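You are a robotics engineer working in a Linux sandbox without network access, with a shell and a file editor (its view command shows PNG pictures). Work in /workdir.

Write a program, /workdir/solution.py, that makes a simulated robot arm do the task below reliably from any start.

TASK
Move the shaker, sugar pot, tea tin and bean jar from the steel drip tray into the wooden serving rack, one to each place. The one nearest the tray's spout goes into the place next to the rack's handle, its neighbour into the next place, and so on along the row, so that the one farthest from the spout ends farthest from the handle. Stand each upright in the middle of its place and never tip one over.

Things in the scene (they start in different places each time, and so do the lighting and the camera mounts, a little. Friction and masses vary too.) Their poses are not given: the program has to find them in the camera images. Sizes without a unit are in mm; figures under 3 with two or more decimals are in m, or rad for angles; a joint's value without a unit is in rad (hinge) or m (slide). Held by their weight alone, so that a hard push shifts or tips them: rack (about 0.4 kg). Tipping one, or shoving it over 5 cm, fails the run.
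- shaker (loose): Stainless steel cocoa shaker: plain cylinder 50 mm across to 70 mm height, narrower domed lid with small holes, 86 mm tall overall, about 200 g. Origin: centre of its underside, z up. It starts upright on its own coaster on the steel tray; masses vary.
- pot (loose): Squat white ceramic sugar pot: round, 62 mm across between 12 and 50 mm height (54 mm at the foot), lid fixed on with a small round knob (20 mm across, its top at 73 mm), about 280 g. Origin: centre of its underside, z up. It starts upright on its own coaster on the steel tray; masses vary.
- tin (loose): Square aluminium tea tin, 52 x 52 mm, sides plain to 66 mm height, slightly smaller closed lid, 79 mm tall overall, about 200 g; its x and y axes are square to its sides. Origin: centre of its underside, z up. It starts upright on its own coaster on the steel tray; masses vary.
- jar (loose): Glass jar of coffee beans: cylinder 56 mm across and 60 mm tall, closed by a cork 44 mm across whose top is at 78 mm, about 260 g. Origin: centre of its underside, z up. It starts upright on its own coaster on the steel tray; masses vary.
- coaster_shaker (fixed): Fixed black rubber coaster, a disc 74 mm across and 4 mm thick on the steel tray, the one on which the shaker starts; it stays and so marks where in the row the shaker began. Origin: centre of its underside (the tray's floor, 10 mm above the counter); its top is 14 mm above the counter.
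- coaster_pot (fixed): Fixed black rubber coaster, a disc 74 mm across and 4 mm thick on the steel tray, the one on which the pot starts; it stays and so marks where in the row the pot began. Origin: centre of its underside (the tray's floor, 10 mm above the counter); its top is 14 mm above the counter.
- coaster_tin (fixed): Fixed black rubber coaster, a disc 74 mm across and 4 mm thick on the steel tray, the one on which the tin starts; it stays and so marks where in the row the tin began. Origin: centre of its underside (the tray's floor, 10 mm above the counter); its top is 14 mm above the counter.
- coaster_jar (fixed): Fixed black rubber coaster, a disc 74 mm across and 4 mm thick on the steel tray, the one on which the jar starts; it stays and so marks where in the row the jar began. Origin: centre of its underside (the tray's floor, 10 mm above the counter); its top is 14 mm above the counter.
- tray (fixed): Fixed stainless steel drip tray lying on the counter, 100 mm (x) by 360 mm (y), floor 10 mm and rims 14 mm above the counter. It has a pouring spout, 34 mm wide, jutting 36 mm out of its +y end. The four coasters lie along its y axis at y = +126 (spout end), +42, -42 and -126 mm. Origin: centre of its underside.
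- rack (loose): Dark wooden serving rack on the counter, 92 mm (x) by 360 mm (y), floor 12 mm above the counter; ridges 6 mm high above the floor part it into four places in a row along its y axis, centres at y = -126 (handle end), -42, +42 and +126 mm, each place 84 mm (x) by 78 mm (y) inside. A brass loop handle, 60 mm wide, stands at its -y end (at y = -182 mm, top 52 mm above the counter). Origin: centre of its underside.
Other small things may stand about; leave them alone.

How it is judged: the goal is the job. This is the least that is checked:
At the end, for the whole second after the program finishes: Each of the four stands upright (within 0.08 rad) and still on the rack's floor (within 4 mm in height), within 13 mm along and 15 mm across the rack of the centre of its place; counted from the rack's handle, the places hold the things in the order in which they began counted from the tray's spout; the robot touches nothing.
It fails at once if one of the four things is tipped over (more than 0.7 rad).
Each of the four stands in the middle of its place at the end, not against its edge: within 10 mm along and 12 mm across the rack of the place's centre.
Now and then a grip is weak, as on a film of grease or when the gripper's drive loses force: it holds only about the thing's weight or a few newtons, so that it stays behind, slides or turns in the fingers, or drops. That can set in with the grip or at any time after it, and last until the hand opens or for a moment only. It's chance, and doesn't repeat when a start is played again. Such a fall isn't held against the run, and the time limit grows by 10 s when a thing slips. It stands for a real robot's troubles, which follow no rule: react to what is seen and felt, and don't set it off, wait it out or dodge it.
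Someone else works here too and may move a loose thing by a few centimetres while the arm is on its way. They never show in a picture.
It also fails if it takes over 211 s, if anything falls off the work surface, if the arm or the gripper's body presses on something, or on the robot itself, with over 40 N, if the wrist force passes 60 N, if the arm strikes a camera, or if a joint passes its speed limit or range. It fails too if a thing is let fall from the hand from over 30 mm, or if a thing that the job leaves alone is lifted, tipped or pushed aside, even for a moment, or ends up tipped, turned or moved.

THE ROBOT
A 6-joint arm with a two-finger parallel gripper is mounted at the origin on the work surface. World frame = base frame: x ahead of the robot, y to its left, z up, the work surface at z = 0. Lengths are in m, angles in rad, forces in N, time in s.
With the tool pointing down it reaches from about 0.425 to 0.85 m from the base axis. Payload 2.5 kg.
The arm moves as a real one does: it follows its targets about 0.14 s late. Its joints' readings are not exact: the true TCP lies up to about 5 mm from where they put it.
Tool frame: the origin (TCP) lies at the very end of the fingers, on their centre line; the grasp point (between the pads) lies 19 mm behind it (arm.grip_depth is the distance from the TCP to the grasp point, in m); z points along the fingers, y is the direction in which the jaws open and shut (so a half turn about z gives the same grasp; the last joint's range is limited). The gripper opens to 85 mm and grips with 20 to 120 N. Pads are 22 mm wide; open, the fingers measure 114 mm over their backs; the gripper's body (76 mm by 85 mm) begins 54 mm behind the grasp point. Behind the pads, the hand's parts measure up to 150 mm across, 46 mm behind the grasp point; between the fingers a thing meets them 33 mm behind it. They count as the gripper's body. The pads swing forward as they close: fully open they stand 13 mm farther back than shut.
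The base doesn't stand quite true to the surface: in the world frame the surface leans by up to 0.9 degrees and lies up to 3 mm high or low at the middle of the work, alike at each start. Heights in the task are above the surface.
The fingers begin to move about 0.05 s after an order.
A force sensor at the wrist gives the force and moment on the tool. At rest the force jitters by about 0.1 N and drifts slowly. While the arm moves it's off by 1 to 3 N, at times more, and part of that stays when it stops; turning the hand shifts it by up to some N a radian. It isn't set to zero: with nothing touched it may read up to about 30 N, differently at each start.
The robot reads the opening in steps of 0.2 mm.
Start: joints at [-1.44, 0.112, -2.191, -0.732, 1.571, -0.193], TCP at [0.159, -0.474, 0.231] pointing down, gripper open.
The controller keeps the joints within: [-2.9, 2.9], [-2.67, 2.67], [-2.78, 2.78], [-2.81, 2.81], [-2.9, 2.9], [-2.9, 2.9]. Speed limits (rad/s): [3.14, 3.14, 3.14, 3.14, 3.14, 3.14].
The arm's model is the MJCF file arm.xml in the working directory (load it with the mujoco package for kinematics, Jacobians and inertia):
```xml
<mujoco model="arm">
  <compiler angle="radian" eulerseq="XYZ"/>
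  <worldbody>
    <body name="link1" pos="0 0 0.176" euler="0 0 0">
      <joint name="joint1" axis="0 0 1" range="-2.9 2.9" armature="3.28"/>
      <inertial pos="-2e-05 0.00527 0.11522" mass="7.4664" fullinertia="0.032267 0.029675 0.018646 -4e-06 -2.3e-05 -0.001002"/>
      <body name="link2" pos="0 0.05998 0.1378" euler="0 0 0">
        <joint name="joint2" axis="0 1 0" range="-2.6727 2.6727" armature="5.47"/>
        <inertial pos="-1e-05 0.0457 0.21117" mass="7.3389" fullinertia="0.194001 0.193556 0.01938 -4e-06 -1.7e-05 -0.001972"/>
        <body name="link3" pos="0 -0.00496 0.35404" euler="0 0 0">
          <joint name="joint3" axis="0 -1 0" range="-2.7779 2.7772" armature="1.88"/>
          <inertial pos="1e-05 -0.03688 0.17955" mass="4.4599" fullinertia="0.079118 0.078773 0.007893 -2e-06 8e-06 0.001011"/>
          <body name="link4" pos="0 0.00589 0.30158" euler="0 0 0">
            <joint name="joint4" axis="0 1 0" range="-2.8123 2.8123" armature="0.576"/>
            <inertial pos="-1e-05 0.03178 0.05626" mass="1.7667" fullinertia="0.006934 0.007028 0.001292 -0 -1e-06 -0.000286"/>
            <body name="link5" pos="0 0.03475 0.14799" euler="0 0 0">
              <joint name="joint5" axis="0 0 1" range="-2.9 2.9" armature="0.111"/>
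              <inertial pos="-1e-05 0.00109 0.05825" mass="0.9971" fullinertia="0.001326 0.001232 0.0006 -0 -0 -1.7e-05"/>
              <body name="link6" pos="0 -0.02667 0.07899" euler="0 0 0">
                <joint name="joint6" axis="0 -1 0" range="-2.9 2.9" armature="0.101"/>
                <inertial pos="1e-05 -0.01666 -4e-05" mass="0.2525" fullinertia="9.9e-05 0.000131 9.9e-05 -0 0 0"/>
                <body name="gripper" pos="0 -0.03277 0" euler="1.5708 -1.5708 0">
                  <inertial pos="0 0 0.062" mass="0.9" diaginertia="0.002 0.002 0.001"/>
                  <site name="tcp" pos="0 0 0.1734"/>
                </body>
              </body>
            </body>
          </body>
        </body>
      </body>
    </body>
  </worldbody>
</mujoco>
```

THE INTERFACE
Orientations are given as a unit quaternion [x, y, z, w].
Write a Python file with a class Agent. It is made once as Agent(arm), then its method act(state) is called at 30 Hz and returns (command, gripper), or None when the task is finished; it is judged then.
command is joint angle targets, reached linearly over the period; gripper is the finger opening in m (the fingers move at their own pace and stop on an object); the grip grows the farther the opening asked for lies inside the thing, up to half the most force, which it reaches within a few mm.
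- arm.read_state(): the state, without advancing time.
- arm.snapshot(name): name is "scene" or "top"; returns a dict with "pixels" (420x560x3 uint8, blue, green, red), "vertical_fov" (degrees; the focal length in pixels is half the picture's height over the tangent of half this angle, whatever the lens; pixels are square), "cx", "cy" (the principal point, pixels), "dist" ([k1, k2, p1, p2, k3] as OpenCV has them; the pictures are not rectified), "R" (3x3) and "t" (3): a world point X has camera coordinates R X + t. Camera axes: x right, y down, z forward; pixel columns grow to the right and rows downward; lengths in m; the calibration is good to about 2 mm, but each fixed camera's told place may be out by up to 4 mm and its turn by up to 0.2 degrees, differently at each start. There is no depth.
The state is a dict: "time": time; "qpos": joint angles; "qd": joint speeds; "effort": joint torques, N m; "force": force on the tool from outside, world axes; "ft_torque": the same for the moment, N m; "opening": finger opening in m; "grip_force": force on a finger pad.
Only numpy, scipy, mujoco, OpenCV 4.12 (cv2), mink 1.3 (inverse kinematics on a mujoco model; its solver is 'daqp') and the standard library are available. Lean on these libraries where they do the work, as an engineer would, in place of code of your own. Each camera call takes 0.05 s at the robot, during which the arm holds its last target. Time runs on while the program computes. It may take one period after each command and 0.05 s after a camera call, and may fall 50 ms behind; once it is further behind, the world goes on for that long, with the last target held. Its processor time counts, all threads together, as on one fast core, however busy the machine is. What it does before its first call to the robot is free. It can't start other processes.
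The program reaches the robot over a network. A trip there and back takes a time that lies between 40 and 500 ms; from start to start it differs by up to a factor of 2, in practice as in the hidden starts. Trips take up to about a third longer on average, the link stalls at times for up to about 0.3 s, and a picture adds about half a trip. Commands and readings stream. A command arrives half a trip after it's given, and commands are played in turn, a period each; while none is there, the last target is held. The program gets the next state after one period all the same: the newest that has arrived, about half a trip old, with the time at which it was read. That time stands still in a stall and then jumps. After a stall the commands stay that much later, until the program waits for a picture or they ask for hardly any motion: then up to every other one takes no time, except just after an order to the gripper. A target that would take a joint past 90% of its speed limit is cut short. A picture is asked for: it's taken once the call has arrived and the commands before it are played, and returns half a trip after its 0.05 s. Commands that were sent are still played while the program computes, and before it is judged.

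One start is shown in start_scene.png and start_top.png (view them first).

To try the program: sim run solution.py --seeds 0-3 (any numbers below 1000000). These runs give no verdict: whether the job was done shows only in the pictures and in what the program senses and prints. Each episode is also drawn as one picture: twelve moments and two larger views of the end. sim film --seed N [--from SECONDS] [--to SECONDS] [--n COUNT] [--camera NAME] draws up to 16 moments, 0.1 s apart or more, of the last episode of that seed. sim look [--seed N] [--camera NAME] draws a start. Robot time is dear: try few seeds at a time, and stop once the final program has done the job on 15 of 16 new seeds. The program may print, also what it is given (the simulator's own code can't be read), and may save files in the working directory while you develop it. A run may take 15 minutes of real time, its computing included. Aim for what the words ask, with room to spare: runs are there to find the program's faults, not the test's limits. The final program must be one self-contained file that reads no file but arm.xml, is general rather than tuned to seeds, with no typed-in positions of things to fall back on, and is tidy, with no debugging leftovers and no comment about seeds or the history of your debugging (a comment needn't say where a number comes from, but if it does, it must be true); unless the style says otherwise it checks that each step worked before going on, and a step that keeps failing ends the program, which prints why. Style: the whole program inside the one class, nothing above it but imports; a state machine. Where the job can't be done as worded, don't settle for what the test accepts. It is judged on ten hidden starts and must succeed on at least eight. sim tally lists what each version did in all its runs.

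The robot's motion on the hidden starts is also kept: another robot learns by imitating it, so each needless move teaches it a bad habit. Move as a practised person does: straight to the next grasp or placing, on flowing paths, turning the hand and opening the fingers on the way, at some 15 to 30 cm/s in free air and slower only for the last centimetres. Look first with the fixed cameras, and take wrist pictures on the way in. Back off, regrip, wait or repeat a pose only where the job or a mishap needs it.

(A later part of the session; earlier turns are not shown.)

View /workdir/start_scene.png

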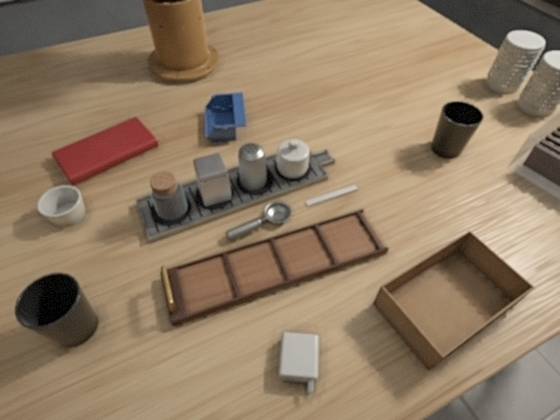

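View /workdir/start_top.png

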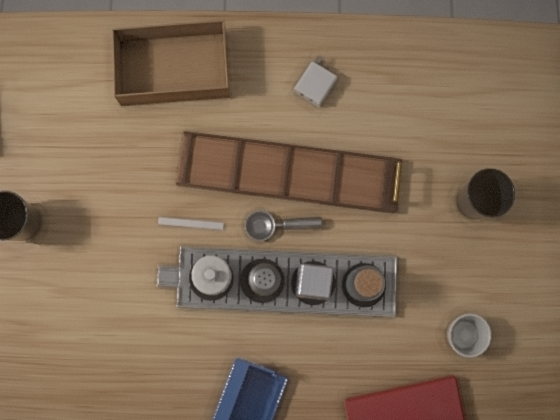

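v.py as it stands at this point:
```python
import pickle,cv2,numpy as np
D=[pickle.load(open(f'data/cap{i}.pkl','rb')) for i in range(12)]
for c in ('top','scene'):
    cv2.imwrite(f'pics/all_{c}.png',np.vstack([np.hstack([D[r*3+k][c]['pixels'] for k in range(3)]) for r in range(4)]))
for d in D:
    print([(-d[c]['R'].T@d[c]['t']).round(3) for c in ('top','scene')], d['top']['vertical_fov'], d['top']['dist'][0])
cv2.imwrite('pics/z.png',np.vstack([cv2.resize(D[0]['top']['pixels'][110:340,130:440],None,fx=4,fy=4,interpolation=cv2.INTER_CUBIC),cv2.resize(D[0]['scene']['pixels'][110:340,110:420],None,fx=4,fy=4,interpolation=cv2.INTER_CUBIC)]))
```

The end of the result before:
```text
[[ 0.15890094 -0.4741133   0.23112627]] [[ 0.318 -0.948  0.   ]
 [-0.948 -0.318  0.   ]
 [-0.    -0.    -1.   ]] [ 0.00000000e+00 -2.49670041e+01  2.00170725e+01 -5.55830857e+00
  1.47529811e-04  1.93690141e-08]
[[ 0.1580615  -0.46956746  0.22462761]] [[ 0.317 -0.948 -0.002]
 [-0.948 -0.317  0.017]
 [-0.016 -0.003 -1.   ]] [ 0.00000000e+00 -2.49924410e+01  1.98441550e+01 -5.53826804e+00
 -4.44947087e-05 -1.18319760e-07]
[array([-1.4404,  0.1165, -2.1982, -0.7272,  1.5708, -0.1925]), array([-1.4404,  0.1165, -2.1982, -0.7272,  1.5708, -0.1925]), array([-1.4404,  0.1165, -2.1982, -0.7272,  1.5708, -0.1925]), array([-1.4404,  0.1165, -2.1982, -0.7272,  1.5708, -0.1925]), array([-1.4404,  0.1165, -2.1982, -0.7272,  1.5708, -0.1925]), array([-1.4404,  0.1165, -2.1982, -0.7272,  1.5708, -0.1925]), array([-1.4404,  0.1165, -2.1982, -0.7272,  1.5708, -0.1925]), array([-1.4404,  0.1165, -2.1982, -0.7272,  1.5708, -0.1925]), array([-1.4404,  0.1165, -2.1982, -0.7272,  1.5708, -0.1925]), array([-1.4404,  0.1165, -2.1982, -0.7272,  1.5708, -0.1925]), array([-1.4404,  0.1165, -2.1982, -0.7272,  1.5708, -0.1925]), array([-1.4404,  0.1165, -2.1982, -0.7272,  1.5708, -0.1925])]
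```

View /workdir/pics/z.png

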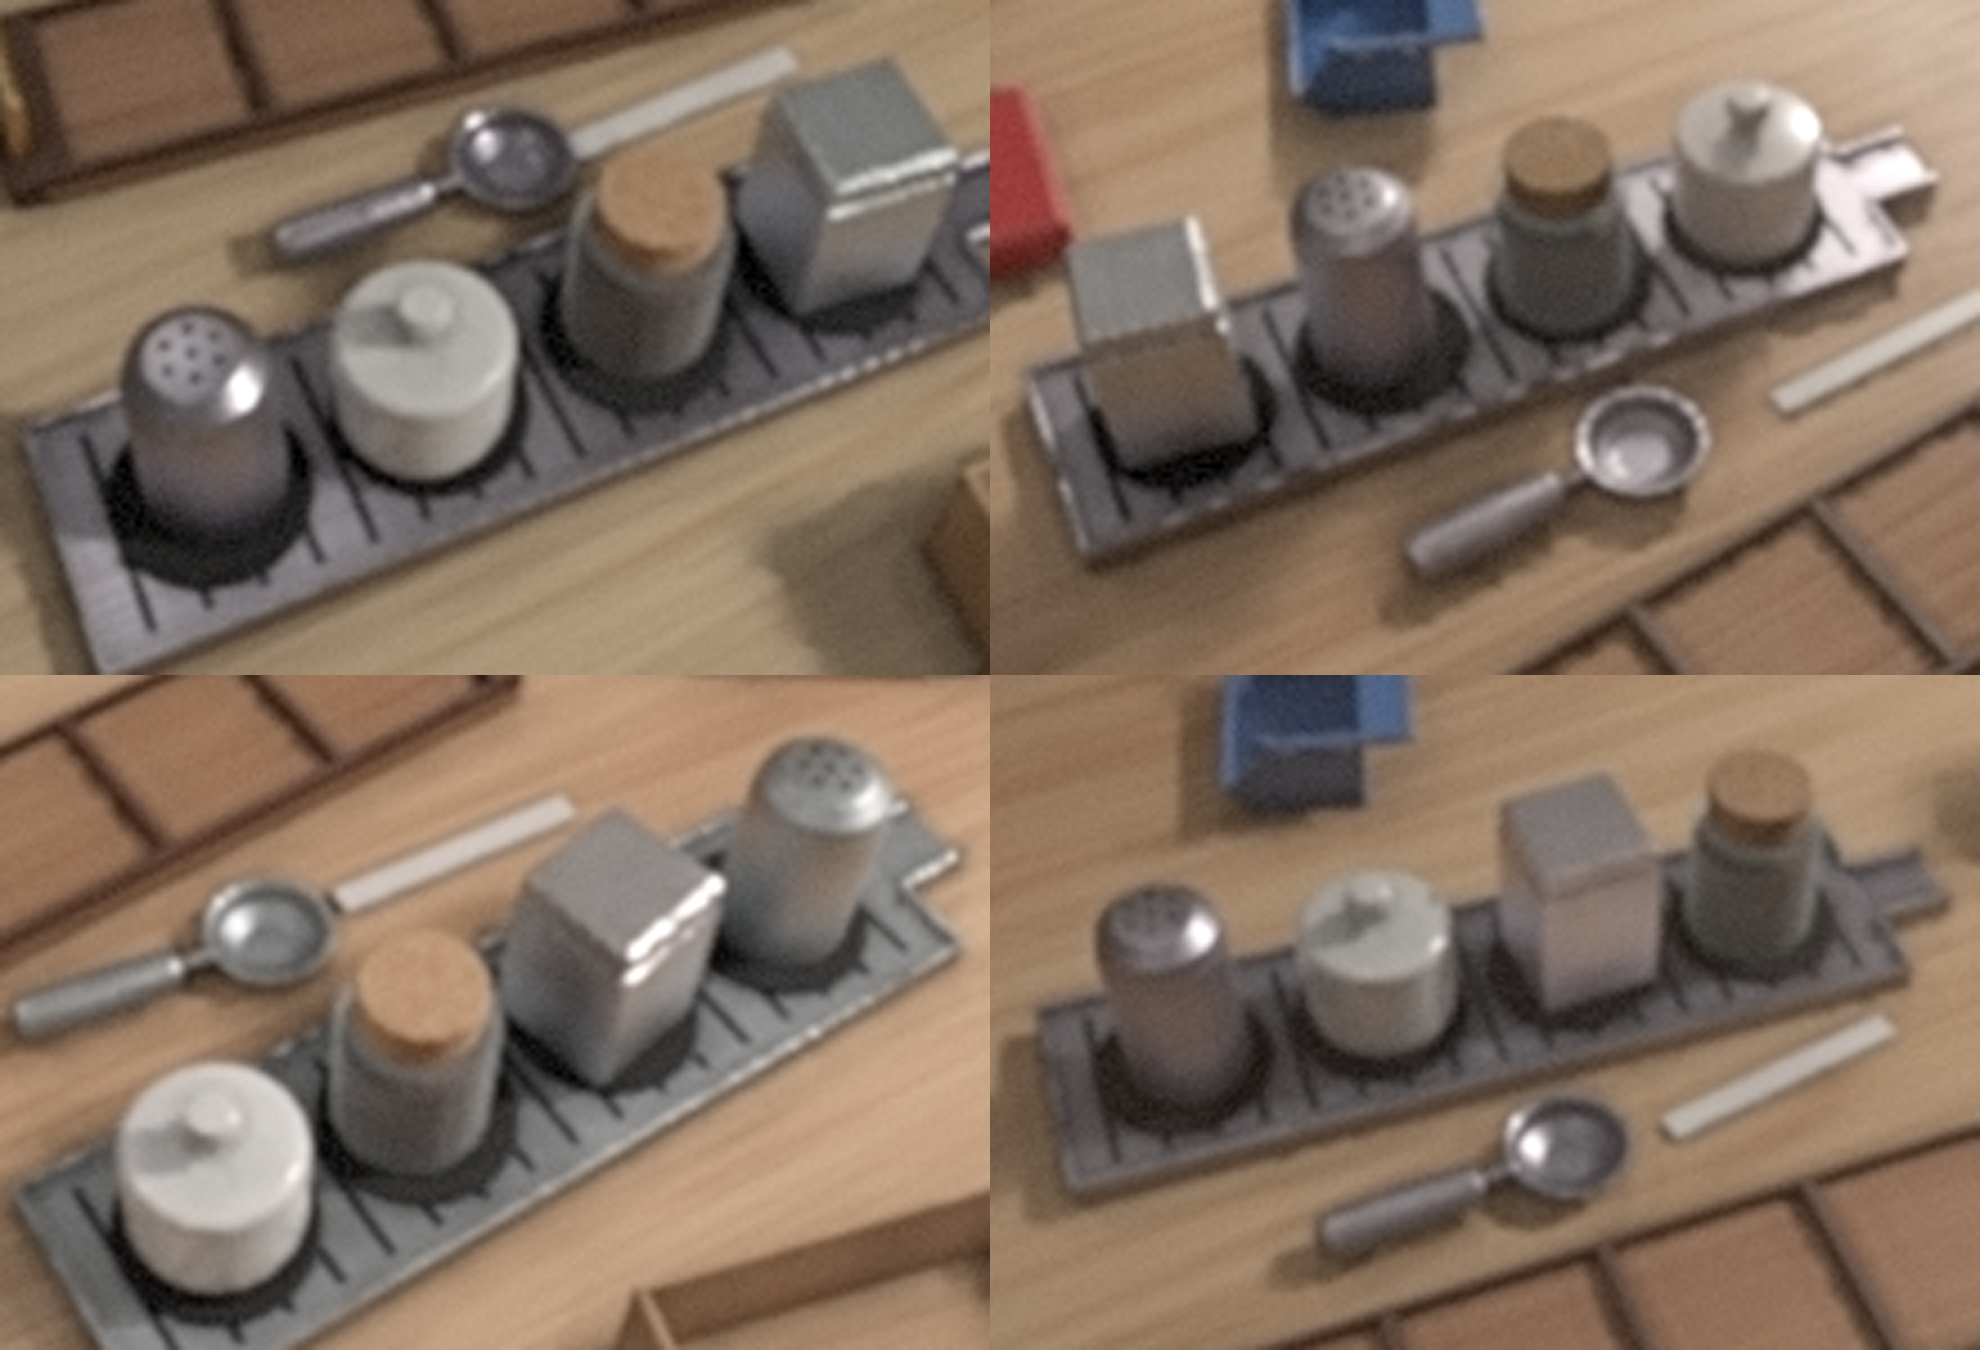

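```bash
cd /workdir; cat > vis.py <<'E'
import itertools
from types import SimpleNamespace

import cv2
import numpy as np
from scipy.optimize import least_squares, linear_sum_assignment
from scipy.spatial.transform import Rotation


class Agent:
    PROFILE = {
        "shaker": [(.025, 0), (.025, .070), (.023, .079), (.016, .086)],
        "pot": [(.027, 0), (.031, .012), (.031, .050), (.030, .056), (.008, .060), (.010, .073)],
        "tin": [(.026, 0), (.026, .066), (.0245, .067), (.0245, .079)],
        "jar": [(.028, 0), (.028, .060), (.022, .066), (.022, .078)],
    }
    RIMS = {"shaker": (0, 3), "pot": (0, 3, 5), "tin": (0, 3), "jar": (0, 2, 3)}
    ROW = np.array([-.126, -.042, .042, .126])
    COASTER_TOP, RACK_FLOOR = .014, .012

    def __init__(self):
        self.plane = np.zeros(3)
        self.mount = {"top": np.zeros(6), "scene": np.zeros(6)}
        self.maps = {}
        self.pose = {}
        self.skin = {}

    @staticmethod
    def spin(yaw):
        c, s = np.cos(yaw), np.sin(yaw)
        return np.array([[c, -s, 0], [s, c, 0], [0, 0, 1]])

    def counter(self, xy, plane=None):
        a, b, c = self.plane if plane is None else plane
        return a + b * (xy[..., 0] - .6) + c * xy[..., 1]

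    def on_counter(self, pose, local, plane=None):
        points = np.asarray(local, float) @ self.spin(pose[3]).T + [pose[0], pose[1], 0]
        points[..., 2] += self.counter(points, plane)
        return points

    def develop(self, name, shot):
        height, width = shot["pixels"].shape[:2]
        focal = height / 2 / np.tan(np.radians(shot["vertical_fov"]) / 2)
        K = np.array([[focal, 0, shot["cx"]], [0, focal, shot["cy"]], [0, 0, 1]])
        if name not in self.maps:
            self.maps[name] = cv2.initUndistortRectifyMap(K, np.asarray(shot["dist"]), None, K, (width, height), cv2.CV_32FC1)
        image = cv2.remap(shot["pixels"], *self.maps[name], cv2.INTER_CUBIC, borderMode=cv2.BORDER_REPLICATE)
        colour = cv2.GaussianBlur(np.log(image.astype(np.float32) + 40), (0, 0), .7)
        mix = np.float32([[1/3, 1/3, 1/3], [-1, 0, 1], [-.5, 1, -.5]])
        colour = cv2.transform(colour, mix)
        gx, gy = (cv2.Sobel(colour, -1, *d, scale=1 / 8) for d in ((1, 0), (0, 1)))
        w = np.float32([[1, 1.5, 1.5]])
        tensor = cv2.merge([cv2.transform(a * b, w) for a, b in ((gx, gx), (gx, gy), (gy, gy))])
        view = SimpleNamespace(name=name, K=K, R=np.asarray(shot["R"]), t=np.asarray(shot["t"]), colour=colour, tensor=tensor, image=image, robot=[])
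        self.aim(view, self.mount[name])
        return view

    @staticmethod
    def aim(view, mount):
        R = Rotation.from_rotvec(mount[3:]).as_matrix() @ view.R
        view.eye = mount[:3] - view.R.T @ view.t
        view.M = view.K @ R

    @staticmethod
    def project(view, points):
        p = (points - view.eye) @ view.M.T
        return p[..., :2] / p[..., 2:]

    @staticmethod
    def sample(image, pixels):
        return cv2.remap(image, np.float32(pixels), None, cv2.INTER_LINEAR)

    @staticmethod
    def strokes(*lines, step=.005):
        points, tangents = [], []
        for line in map(np.asarray, lines):
            for a, b in zip(line, line[1:]):
                length = np.linalg.norm(b - a)
                n = max(1, round(length / step))
                points.append(a + np.outer((np.arange(n) + .5) / n, b - a))
                tangents.append(np.tile((b - a) / length, (n, 1)))
        return np.vstack(points), np.vstack(tangents)

    @staticmethod
    def ring(radius, z, square=False, n=None):
        n = 4 if square else n or max(8, int(radius / .0008))
        angle = (np.arange(n + 1) + .5) * 2 * np.pi / n
        radius *= np.sqrt(2) if square else 1
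        return np.c_[radius * np.cos(angle), radius * np.sin(angle), np.full(n + 1, z)]

    def faces_eye(self, name, points, eye):
        rays = eye - points
        rays /= np.linalg.norm(rays, axis=1, keepdims=True)
        p = points[:, None] + rays[:, None] * np.arange(.003, .09, .004)[:, None]
        radii, heights = np.transpose(self.PROFILE[name])
        reach = np.linalg.norm(p[..., :2], axis=2, ord=np.inf if name == "tin" else 2)
        return ~(reach < np.interp(p[..., 2], heights, radii, right=0) - .0005).any(axis=1)

    def edges(self, name, pose, view):
        """Visible edges: points and tangents in the world frame."""
        turn = self.spin(pose[3])
        if name == "tray":
            half = [(0, -.18), (.05, -.18), (.05, .18), (.017, .18), (.017, .216), (0, .216)]
            lines = [[(s * x, y, .012) for x, y in half] for s in (-1, 1)]
            lines += [self.ring(.037, .013) + [0, y, 0] for y in self.ROW]
            points, tangents = self.strokes(*lines, step=.008)
            return self.on_counter(pose, points), tangents @ turn.T
        eye = (view.eye - pose[:3]) @ turn
        if name == "rack":
            # A ridge's foot shows on the side that faces the camera, its crest on the other.
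            lines = []
            for y in self.ROW:
                for s in (-1, 1):
                    z = .012 if s * (eye[0] - s * .042) < 0 else .018
                    lines.append([(s * .042, y - .036, z), (s * .042, y + .036, z)])
                    z = .012 if s * (eye[1] - y - s * .039) < 0 else .018
                    lines.append([(-.039, y + s * .039, z), (.039, y + s * .039, z)])
            for s in (-1, 1):
                z = 0 if s * eye[0] > .046 else .018
                lines.append([(s * .046, -.18, z), (s * .046, .18, z)])
            points, tangents = self.strokes(*lines, step=.012)
            return self.on_counter(pose, points), tangents @ turn.T
        profile = np.array(self.PROFILE[name])
        lines = [self.ring(*profile[i], square=name == "tin") for i in self.RIMS[name]]
        if name == "tin":
            sides = [(1, 1), (1, -1), (-1, 1), (-1, -1)]
        else:
            sides = np.outer([1, -1], [-eye[1], eye[0]]) / np.hypot(*eye[:2])
        body = profile[profile[:, 0] > .015]
        lines += [np.c_[np.outer(body[:, 0], side), body[:, 1]] for side in sides]
        points, tangents = self.strokes(*lines)
        seen = self.faces_eye(name, points, eye)
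        return points[seen] @ turn.T + pose[:3], tangents[seen] @ turn.T

    def clear_view(self, name, pose, view):
        mask = np.ones(view.colour.shape[:2], np.float32)
        distance = np.linalg.norm(view.eye[:2] - pose[:2])
        for other, profile in self.PROFILE.items():
            at = self.pose.get(other)
            if other == name or at is None:
                continue
            if name in self.PROFILE and np.linalg.norm(view.eye[:2] - at[:2]) > distance:
                continue
            solid = np.vstack([self.ring(r + .002, z, other == "tin", 12) for r, z in profile])
            pixels = self.project(view, solid @ self.spin(at[3]).T + at[:3])
            cv2.fillConvexPoly(mask, cv2.convexHull(np.int32(np.round(pixels))), 0)
        return mask

    def edge_score(self, name, pose, view, mask, shifts):
        points, tangents = self.edges(name, pose, view)
        along = self.project(view, points + .001 * tangents) - self.project(view, points)
        length = np.linalg.norm(along, axis=1)
        tx, ty = np.float32(along.T / length)
        pixels = self.project(view, np.float32(points + shifts[:, None]))
        J = self.sample(view.tensor, pixels)
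        across = J[..., 0] * ty * ty - 2 * J[..., 1] * tx * ty + J[..., 2] * tx * tx
        strength = np.sqrt(np.maximum(across - 1.5 * (J[..., 0] + J[..., 2] - across), 0))
        free = self.sample(mask, pixels)
        return (free * (strength / (strength + .04) - .2)) @ (length / length.sum())

    def search(self, name, pose, views, span, step, turns=(0,), axes=((1, 0, 0), (0, 1, 0))):
        ticks = np.arange(-round(span / step), round(span / step) + 1) * step
        shifts = np.array(list(itertools.product(ticks, repeat=len(axes)))) @ np.array(axes)
        masks = [self.clear_view(name, pose, view) for view in views]
        scores = np.array([sum(self.edge_score(name, pose + [0, 0, 0, turn], view, mask, shifts) for view, mask in zip(views, masks)) for turn in turns]) / len(views)
        i, j = np.unravel_index(scores.argmax(), scores.shape)
        return pose + [*shifts[j], turns[i]], scores[i, j]

    def fit(self, name, pose, views, span, swing):
        if name in ("shaker", "pot", "jar"):
            swing = 0
        unit = .08 if name == "tin" else .012
        n = int(np.ceil(swing / unit))
        pose, _ = self.search(name, pose, views, span, .002, np.arange(-n, n + 1) * unit)
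        n = 3 if swing else 0
        return self.search(name, pose, views, .002, .0005, np.arange(-n, n + 1) * unit / 4)

    def spot_boards(self, view):
        cell, half = .004, 100
        def template(inside):
            x, y = np.meshgrid(np.arange(-64, 64) + .5, np.arange(-232, 232) + .5)
            return cv2.resize(np.float32(inside(np.abs(x), y)), None, fx=.25, fy=.25, interpolation=cv2.INTER_AREA)
        tray = template(lambda x, y: -1. * ((x < 50) & (np.abs(y) < 180) | (x < 17) & (y > 0) & (y < 216)))
        rack = template(lambda x, y: -1. * ((x < 46) & (y > -186) & (y < 172)) + .7 * ((x < 42) & (np.abs(y) < 165) & (np.abs(y % 84 - 42) < 39)))
        ticks = (np.arange(2 * half) - half + .5) * cell
        grid = np.dstack([*np.meshgrid(ticks[30:-30], ticks), np.full((2 * half, 2 * half - 60), .014)])
        centre = np.array([.6, 0, 0])
        best = {"tray": (-1, None), "rack": (-1, None)}
        for yaw in np.radians(np.arange(-90, 90, 3)):
            points = grid @ self.spin(yaw).T + centre
            flat = cv2.remap(view.colour, np.float32(self.project(view, points)), None, cv2.INTER_LINEAR, borderMode=cv2.BORDER_REPLICATE)
            for name, pattern, channel in (("tray", tray, 1), ("rack", rack[8:-8], 0)):
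                match = cv2.matchTemplate(np.ascontiguousarray(flat[..., channel]), (pattern + pattern[::-1]) / 2, cv2.TM_CCOEFF_NORMED)
                _, score, _, (u, v) = cv2.minMaxLoc(match)
                if score > best[name][0]:
                    h, w = pattern.shape
                    at = (points[v, u] + points[v + h - 1, u + w - 1]) / 2
                    best[name] = score, np.array([at[0], at[1], 0, yaw])
        return best
E
cat > t1.py <<'E'
import pickle,cv2,numpy as np,time,glob
from vis import Agent
cv2.setNumThreads(1)
out=[]
def draw(a,v,items,S=3):
    im=cv2.resize(v.image,None,fx=S,fy=S,interpolation=cv2.INTER_CUBIC)
    allp=[]
    for n,p in items:
        P=(a.project(v,a.edges(n,p,v)[0])+.5)*S-.5; allp.append(P)
        for q in P: cv2.circle(im,tuple(np.int32(np.round(q))),1,(0,255,0),-1)
    c=np.int32((np.vstack(allp).max(0)+np.vstack(allp).min(0))/2)
    return cv2.getRectSubPix(im,(960,720),tuple(map(float,c)))
for i in range(12):
    d=pickle.load(open(f'data/cap{i}.pkl','rb')); a=Agent(); t=time.process_time()
    V=[a.develop(k,d[k]) for k in ('top','scene')]; t1=time.process_time()
    b=a.spot_boards(V[0]); t2=time.process_time()
    print(i,{k:(round(s,2),p.round(3)) for k,(s,p) in b.items()},round(t1-t,3),round(t2-t1,3))
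    ims=[];R={}
    for v in V:
        items=[]
        for n in ('tray','rack'):
            p,s=a.fit(n,b[n][1],[v],.012,.036); items.append((n,p)); R[n,v.name]=p,s
        tray=items[0][1]; S=np.zeros((4,4));P={}
        for k,y in enumerate(a.ROW):
            for j,n in enumerate(a.PROFILE):
                P[k,j],S[k,j]=a.fit(n,np.r_[a.on_counter(tray,[0,y,.014]),tray[3]],[v],.008,.4)
        from scipy.optimize import linear_sum_assignment
        r,c=linear_sum_assignment(-S)
        for k,j in zip(r,c): items.append((list(a.PROFILE)[j],P[k,j])); R[items[-1][0],v.name]=P[k,j],S[k,j]
        print('  ',v.name,c,S[r,c].round(2),np.sort(S,1)[:,-2].round(2))
        ims.append(draw(a,v,items))
    for n in ('tray','rack',*a.PROFILE): print('     ',n,((R[n,'scene'][0]-R[n,'top'][0])*1000).round(1),round(R[n,'top'][1],2),round(R[n,'scene'][1],2))
    out.append(np.hstack(ims))
cv2.imwrite('pics/z.png',np.vstack([out[0],out[5],out[7]]))
E
python t1.py
```

View /workdir/pics/z.png

```text
0 {'tray': (0.84, array([0.657, 0.001, 0.   , 0.157])), 'rack': (0.62, array([ 0.463,  0.055,  0.   , -0.052]))} 0.027 0.099
   top [2 3 0 1] [0.42 0.54 0.48 0.48] [0.18 0.43 0.39 0.33]
   scene [2 3 0 1] [0.45 0.42 0.35 0.44] [0.22 0.31 0.29 0.24]
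      tray [ 4.5 -6.5  0.   3. ] 0.51 0.29
      rack [ 10. -10.   0.  -3.] 0.41 0.45
      shaker [ 4.9 -9.   0.   3. ] 0.48 0.35
      pot [ 7.6 -9.6  0.   3. ] 0.48 0.44
      tin [  5.9  -6.4   0.  -17. ] 0.42 0.45
      jar [ 6.1 -7.5  0.   3. ] 0.54 0.42
1 {'tray': (0.88, array([ 0.475, -0.025,  0.   , -0.157])), 'rack': (0.77, array([0.67 , 0.048, 0.   , 0.052]))} 0.03 0.099
   top [3 1 2 0] [0.51 0.55 0.54 0.42] [0.38 0.38 0.31 0.37]
   scene [3 1 2 0] [0.37 0.38 0.31 0.27] [0.25 0.21 0.14 0.23]
      tray [-6.5 -3.   0.   3. ] 0.5 0.29
      rack [-5.5 -4.   0.   0. ] 0.53 0.52
      shaker [-7.9 -0.9  0.   3. ] 0.42 0.27
      pot [-2.4 -4.5  0.   3. ] 0.55 0.38
      tin [ -5.1  -2.    0.  -77. ] 0.54 0.31
      jar [-4.1 -4.6  0.   3. ] 0.51 0.37
2 {'tray': (0.86, array([ 0.656, -0.008,  0.   ,  0.   ])), 'rack': (0.82, array([ 0.463, -0.042,  0.   , -0.105]))} 0.018 0.093
   top [2 1 3 0] [0.43 0.52 0.51 0.43] [0.29 0.3  0.42 0.39]
   scene [2 1 3 0] [0.4  0.44 0.42 0.32] [0.24 0.27 0.29 0.22]
      tray [-2.  2.  0.  3.] 0.5 0.34
      rack [4.5 3.5 0.  3. ] 0.47 0.56
      shaker [-0.9  2.5  0.   3. ] 0.43 0.32
      pot [3.1 2.  0.  3. ] 0.52 0.44
      tin [  0.4   1.5   0.  -77. ] 0.43 0.4
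      jar [0.4 1.  0.  3. ] 0.51 0.42
3 {'tray': (0.9, array([ 0.667, -0.053,  0.   ,  0.052])), 'rack': (0.74, array([0.474, 0.051, 0.   , 0.105]))} 0.015 0.095
   top [2 0 1 3] [0.42 0.49 0.51 0.52] [0.22 0.42 0.31 0.39]
   scene [2 0 1 3] [0.44 0.41 0.47 0.33] [0.26 0.3  0.28 0.23]
      tray [-5.5  1.   0.   3. ] 0.46 0.35
      rack [ 0.5  1.   0.  -6. ] 0.44 0.56
      shaker [-8.4  3.5  0.   3. ] 0.49 0.41
      pot [-2.6  0.5  0.   3. ] 0.51 0.47
      tin [-5.1  1.   0.   3. ] 0.42 0.44
      jar [-6.4 -2.   0.   3. ] 0.52 0.33
4 {'tray': (0.84, array([ 0.651, -0.015,  0.   , -0.052])), 'rack': (0.69, array([ 0.472,  0.033,  0.   , -0.157]))} 0.017 0.09
   top [0 1 3 2] [0.47 0.52 0.55 0.45] [0.44 0.31 0.42 0.24]
   scene [0 1 3 2] [0.42 0.5  0.41 0.38] [0.29 0.3  0.27 0.19]
      tray [1. 0. 0. 9.] 0.48 0.31
      rack [ 6.5 -6.   0.   9. ] 0.46 0.56
      shaker [1.1 0.4 0.  9. ] 0.47 0.42
      pot [ 4.9 -2.   0.   9. ] 0.52 0.5
      tin [  1.9  -1.4   0.  -11. ] 0.45 0.38
      jar [ 0.6 -1.   0.   9. ] 0.55 0.41
5 {'tray': (0.87, array([ 0.475,  0.001,  0.   , -0.105])), 'rack': (0.79, array([ 0.658, -0.022,  0.   , -0.105]))} 0.018 0.082
   top [0 1 2 3] [0.47 0.57 0.49 0.52] [0.52 0.37 0.34 0.4 ]
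   scene [0 1 2 3] [0.33 0.39 0.37 0.31] [0.27 0.21 0.19 0.2 ]
      tray [ 1.5 -0.5  0.   3. ] 0.52 0.31
      rack [2.5 2.  0.  6. ] 0.51 0.52
      shaker [2.9 0.5 0.  3. ] 0.47 0.33
      pot [ 6.1 -0.5  0.   3. ] 0.57 0.39
      tin [3.9 0.5 0.  3. ] 0.49 0.37
      jar [1.1 0.  0.  3. ] 0.52 0.31
6 {'tray': (0.87, array([ 0.657,  0.042,  0.   , -0.105])), 'rack': (0.79, array([0.471, 0.039, 0.   , 0.105]))} 0.018 0.089
   top [2 0 3 1] [0.46 0.46 0.53 0.48] [0.26 0.38 0.4  0.28]
   scene [2 0 3 1] [0.42 0.29 0.36 0.34] [0.24 0.22 0.29 0.14]
      tray [0.5 2.5 0.  0. ] 0.45 0.33
      rack [ 4.   2.5  0.  -6. ] 0.5 0.53
      shaker [1.5 1.5 0.  0. ] 0.46 0.29
      pot [3.  0.5 0.  0. ] 0.48 0.34
      tin [ 1.   2.5  0.  40. ] 0.46 0.42
      jar [2. 0. 0. 0.] 0.53 0.36
7 {'tray': (0.89, array([ 0.47 , -0.037,  0.   , -0.052])), 'rack': (0.72, array([0.665, 0.035, 0.   , 0.105]))} 0.017 0.088
   top [2 0 3 1] [0.45 0.42 0.47 0.5 ] [0.26 0.42 0.35 0.34]
   scene [2 0 3 1] [0.39 0.28 0.36 0.35] [0.28 0.19 0.25 0.19]
      tray [5.  2.5 0.  0. ] 0.47 0.4
      rack [2.5 3.5 0.  0. ] 0.39 0.51
      shaker [4. 3. 0. 0.] 0.42 0.28
      pot [7.5 1.  0.  0. ] 0.5 0.35
      tin [6.  2.5 0.  0. ] 0.45 0.39
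      jar [6.5 0.  0.  0. ] 0.47 0.36
8 {'tray': (0.89, array([0.668, 0.028, 0.   , 0.   ])), 'rack': (0.83, array([ 0.467, -0.025,  0.   , -0.052]))} 0.017 0.089
   top [2 0 1 3] [0.45 0.5  0.51 0.5 ] [0.25 0.41 0.31 0.37]
   scene [2 0 1 3] [0.4  0.29 0.37 0.32] [0.2  0.21 0.21 0.28]
      tray [2.5 0.  0.  0. ] 0.49 0.34
      rack [ 9.5 -1.   0.   0. ] 0.49 0.54
      shaker [5.  1.5 0.  0. ] 0.5 0.29
      pot [ 8. -1.  0.  0.] 0.51 0.37
      tin [  4.    0.5   0.  -20. ] 0.45 0.4
      jar [ 5. -2.  0.  0.] 0.5 0.32
9 {'tray': (0.84, array([0.669, 0.052, 0.   , 0.052])), 'rack': (0.65, array([ 0.478, -0.029,  0.   ,  0.105]))} 0.018 0.09
   top [1 3 2 0] [0.51 0.55 0.43 0.45] [0.36 0.44 0.29 0.35]
   scene [1 3 2 0] [0.47 0.42 0.38 0.28] [0.28 0.29 0.18 0.19]
      tray [-8.5 -0.5  0.  -0. ] 0.49 0.29
      rack [-1.5  2.   0.  -6. ] 0.47 0.55
      shaker [-10.    4.5   0.   -0. ] 0.45 0.28
      pot [-4.5 -1.   0.  -0. ] 0.51 0.47
      tin [-10.   -1.5   0.  -40. ] 0.43 0.38
      jar [-7.5  0.   0.  -0. ] 0.55 0.42
10 {'tray': (0.89, array([ 0.459,  0.002,  0.   , -0.157])), 'rack': (0.78, array([ 0.649,  0.047,  0.   , -0.105]))} 0.017 0.089
   top [1 2 0 3] [0.53 0.55 0.42 0.51] [0.36 0.35 0.44 0.41]
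   scene [1 2 0 3] [0.4  0.4  0.36 0.34] [0.3  0.31 0.26 0.27]
      tray [ 6. -3.  0.  9.] 0.53 0.33
      rack [ 4.5 -1.   0.   0. ] 0.54 0.54
      shaker [4.6 0.1 0.  9. ] 0.42 0.36
      pot [10.1 -3.2  0.   9. ] 0.53 0.4
      tin [ 3.9 -3.1  0.  29. ] 0.55 0.4
      jar [ 5.9 -4.3  0.   9. ] 0.51 0.34
11 {'tray': (0.88, array([ 0.476, -0.035,  0.   , -0.105])), 'rack': (0.79, array([ 0.662, -0.05 ,  0.   ,  0.105]))} 0.014 0.082
   top [2 0 1 3] [0.44 0.44 0.54 0.51] [0.27 0.44 0.31 0.35]
   scene [2 0 1 3] [0.39 0.31 0.39 0.26] [0.28 0.18 0.19 0.16]
      tray [4.5 1.  0.  9. ] 0.49 0.31
      rack [2.5 5.5 0.  0. ] 0.51 0.48
      shaker [2.9 4.  0.  9. ] 0.44 0.31
      pot [5.6 1.  0.  9. ] 0.54 0.39
      tin [ 7.1  1.9  0.  49. ] 0.44 0.39
      jar [3.4 0.6 0.  9. ] 0.51 0.26
```

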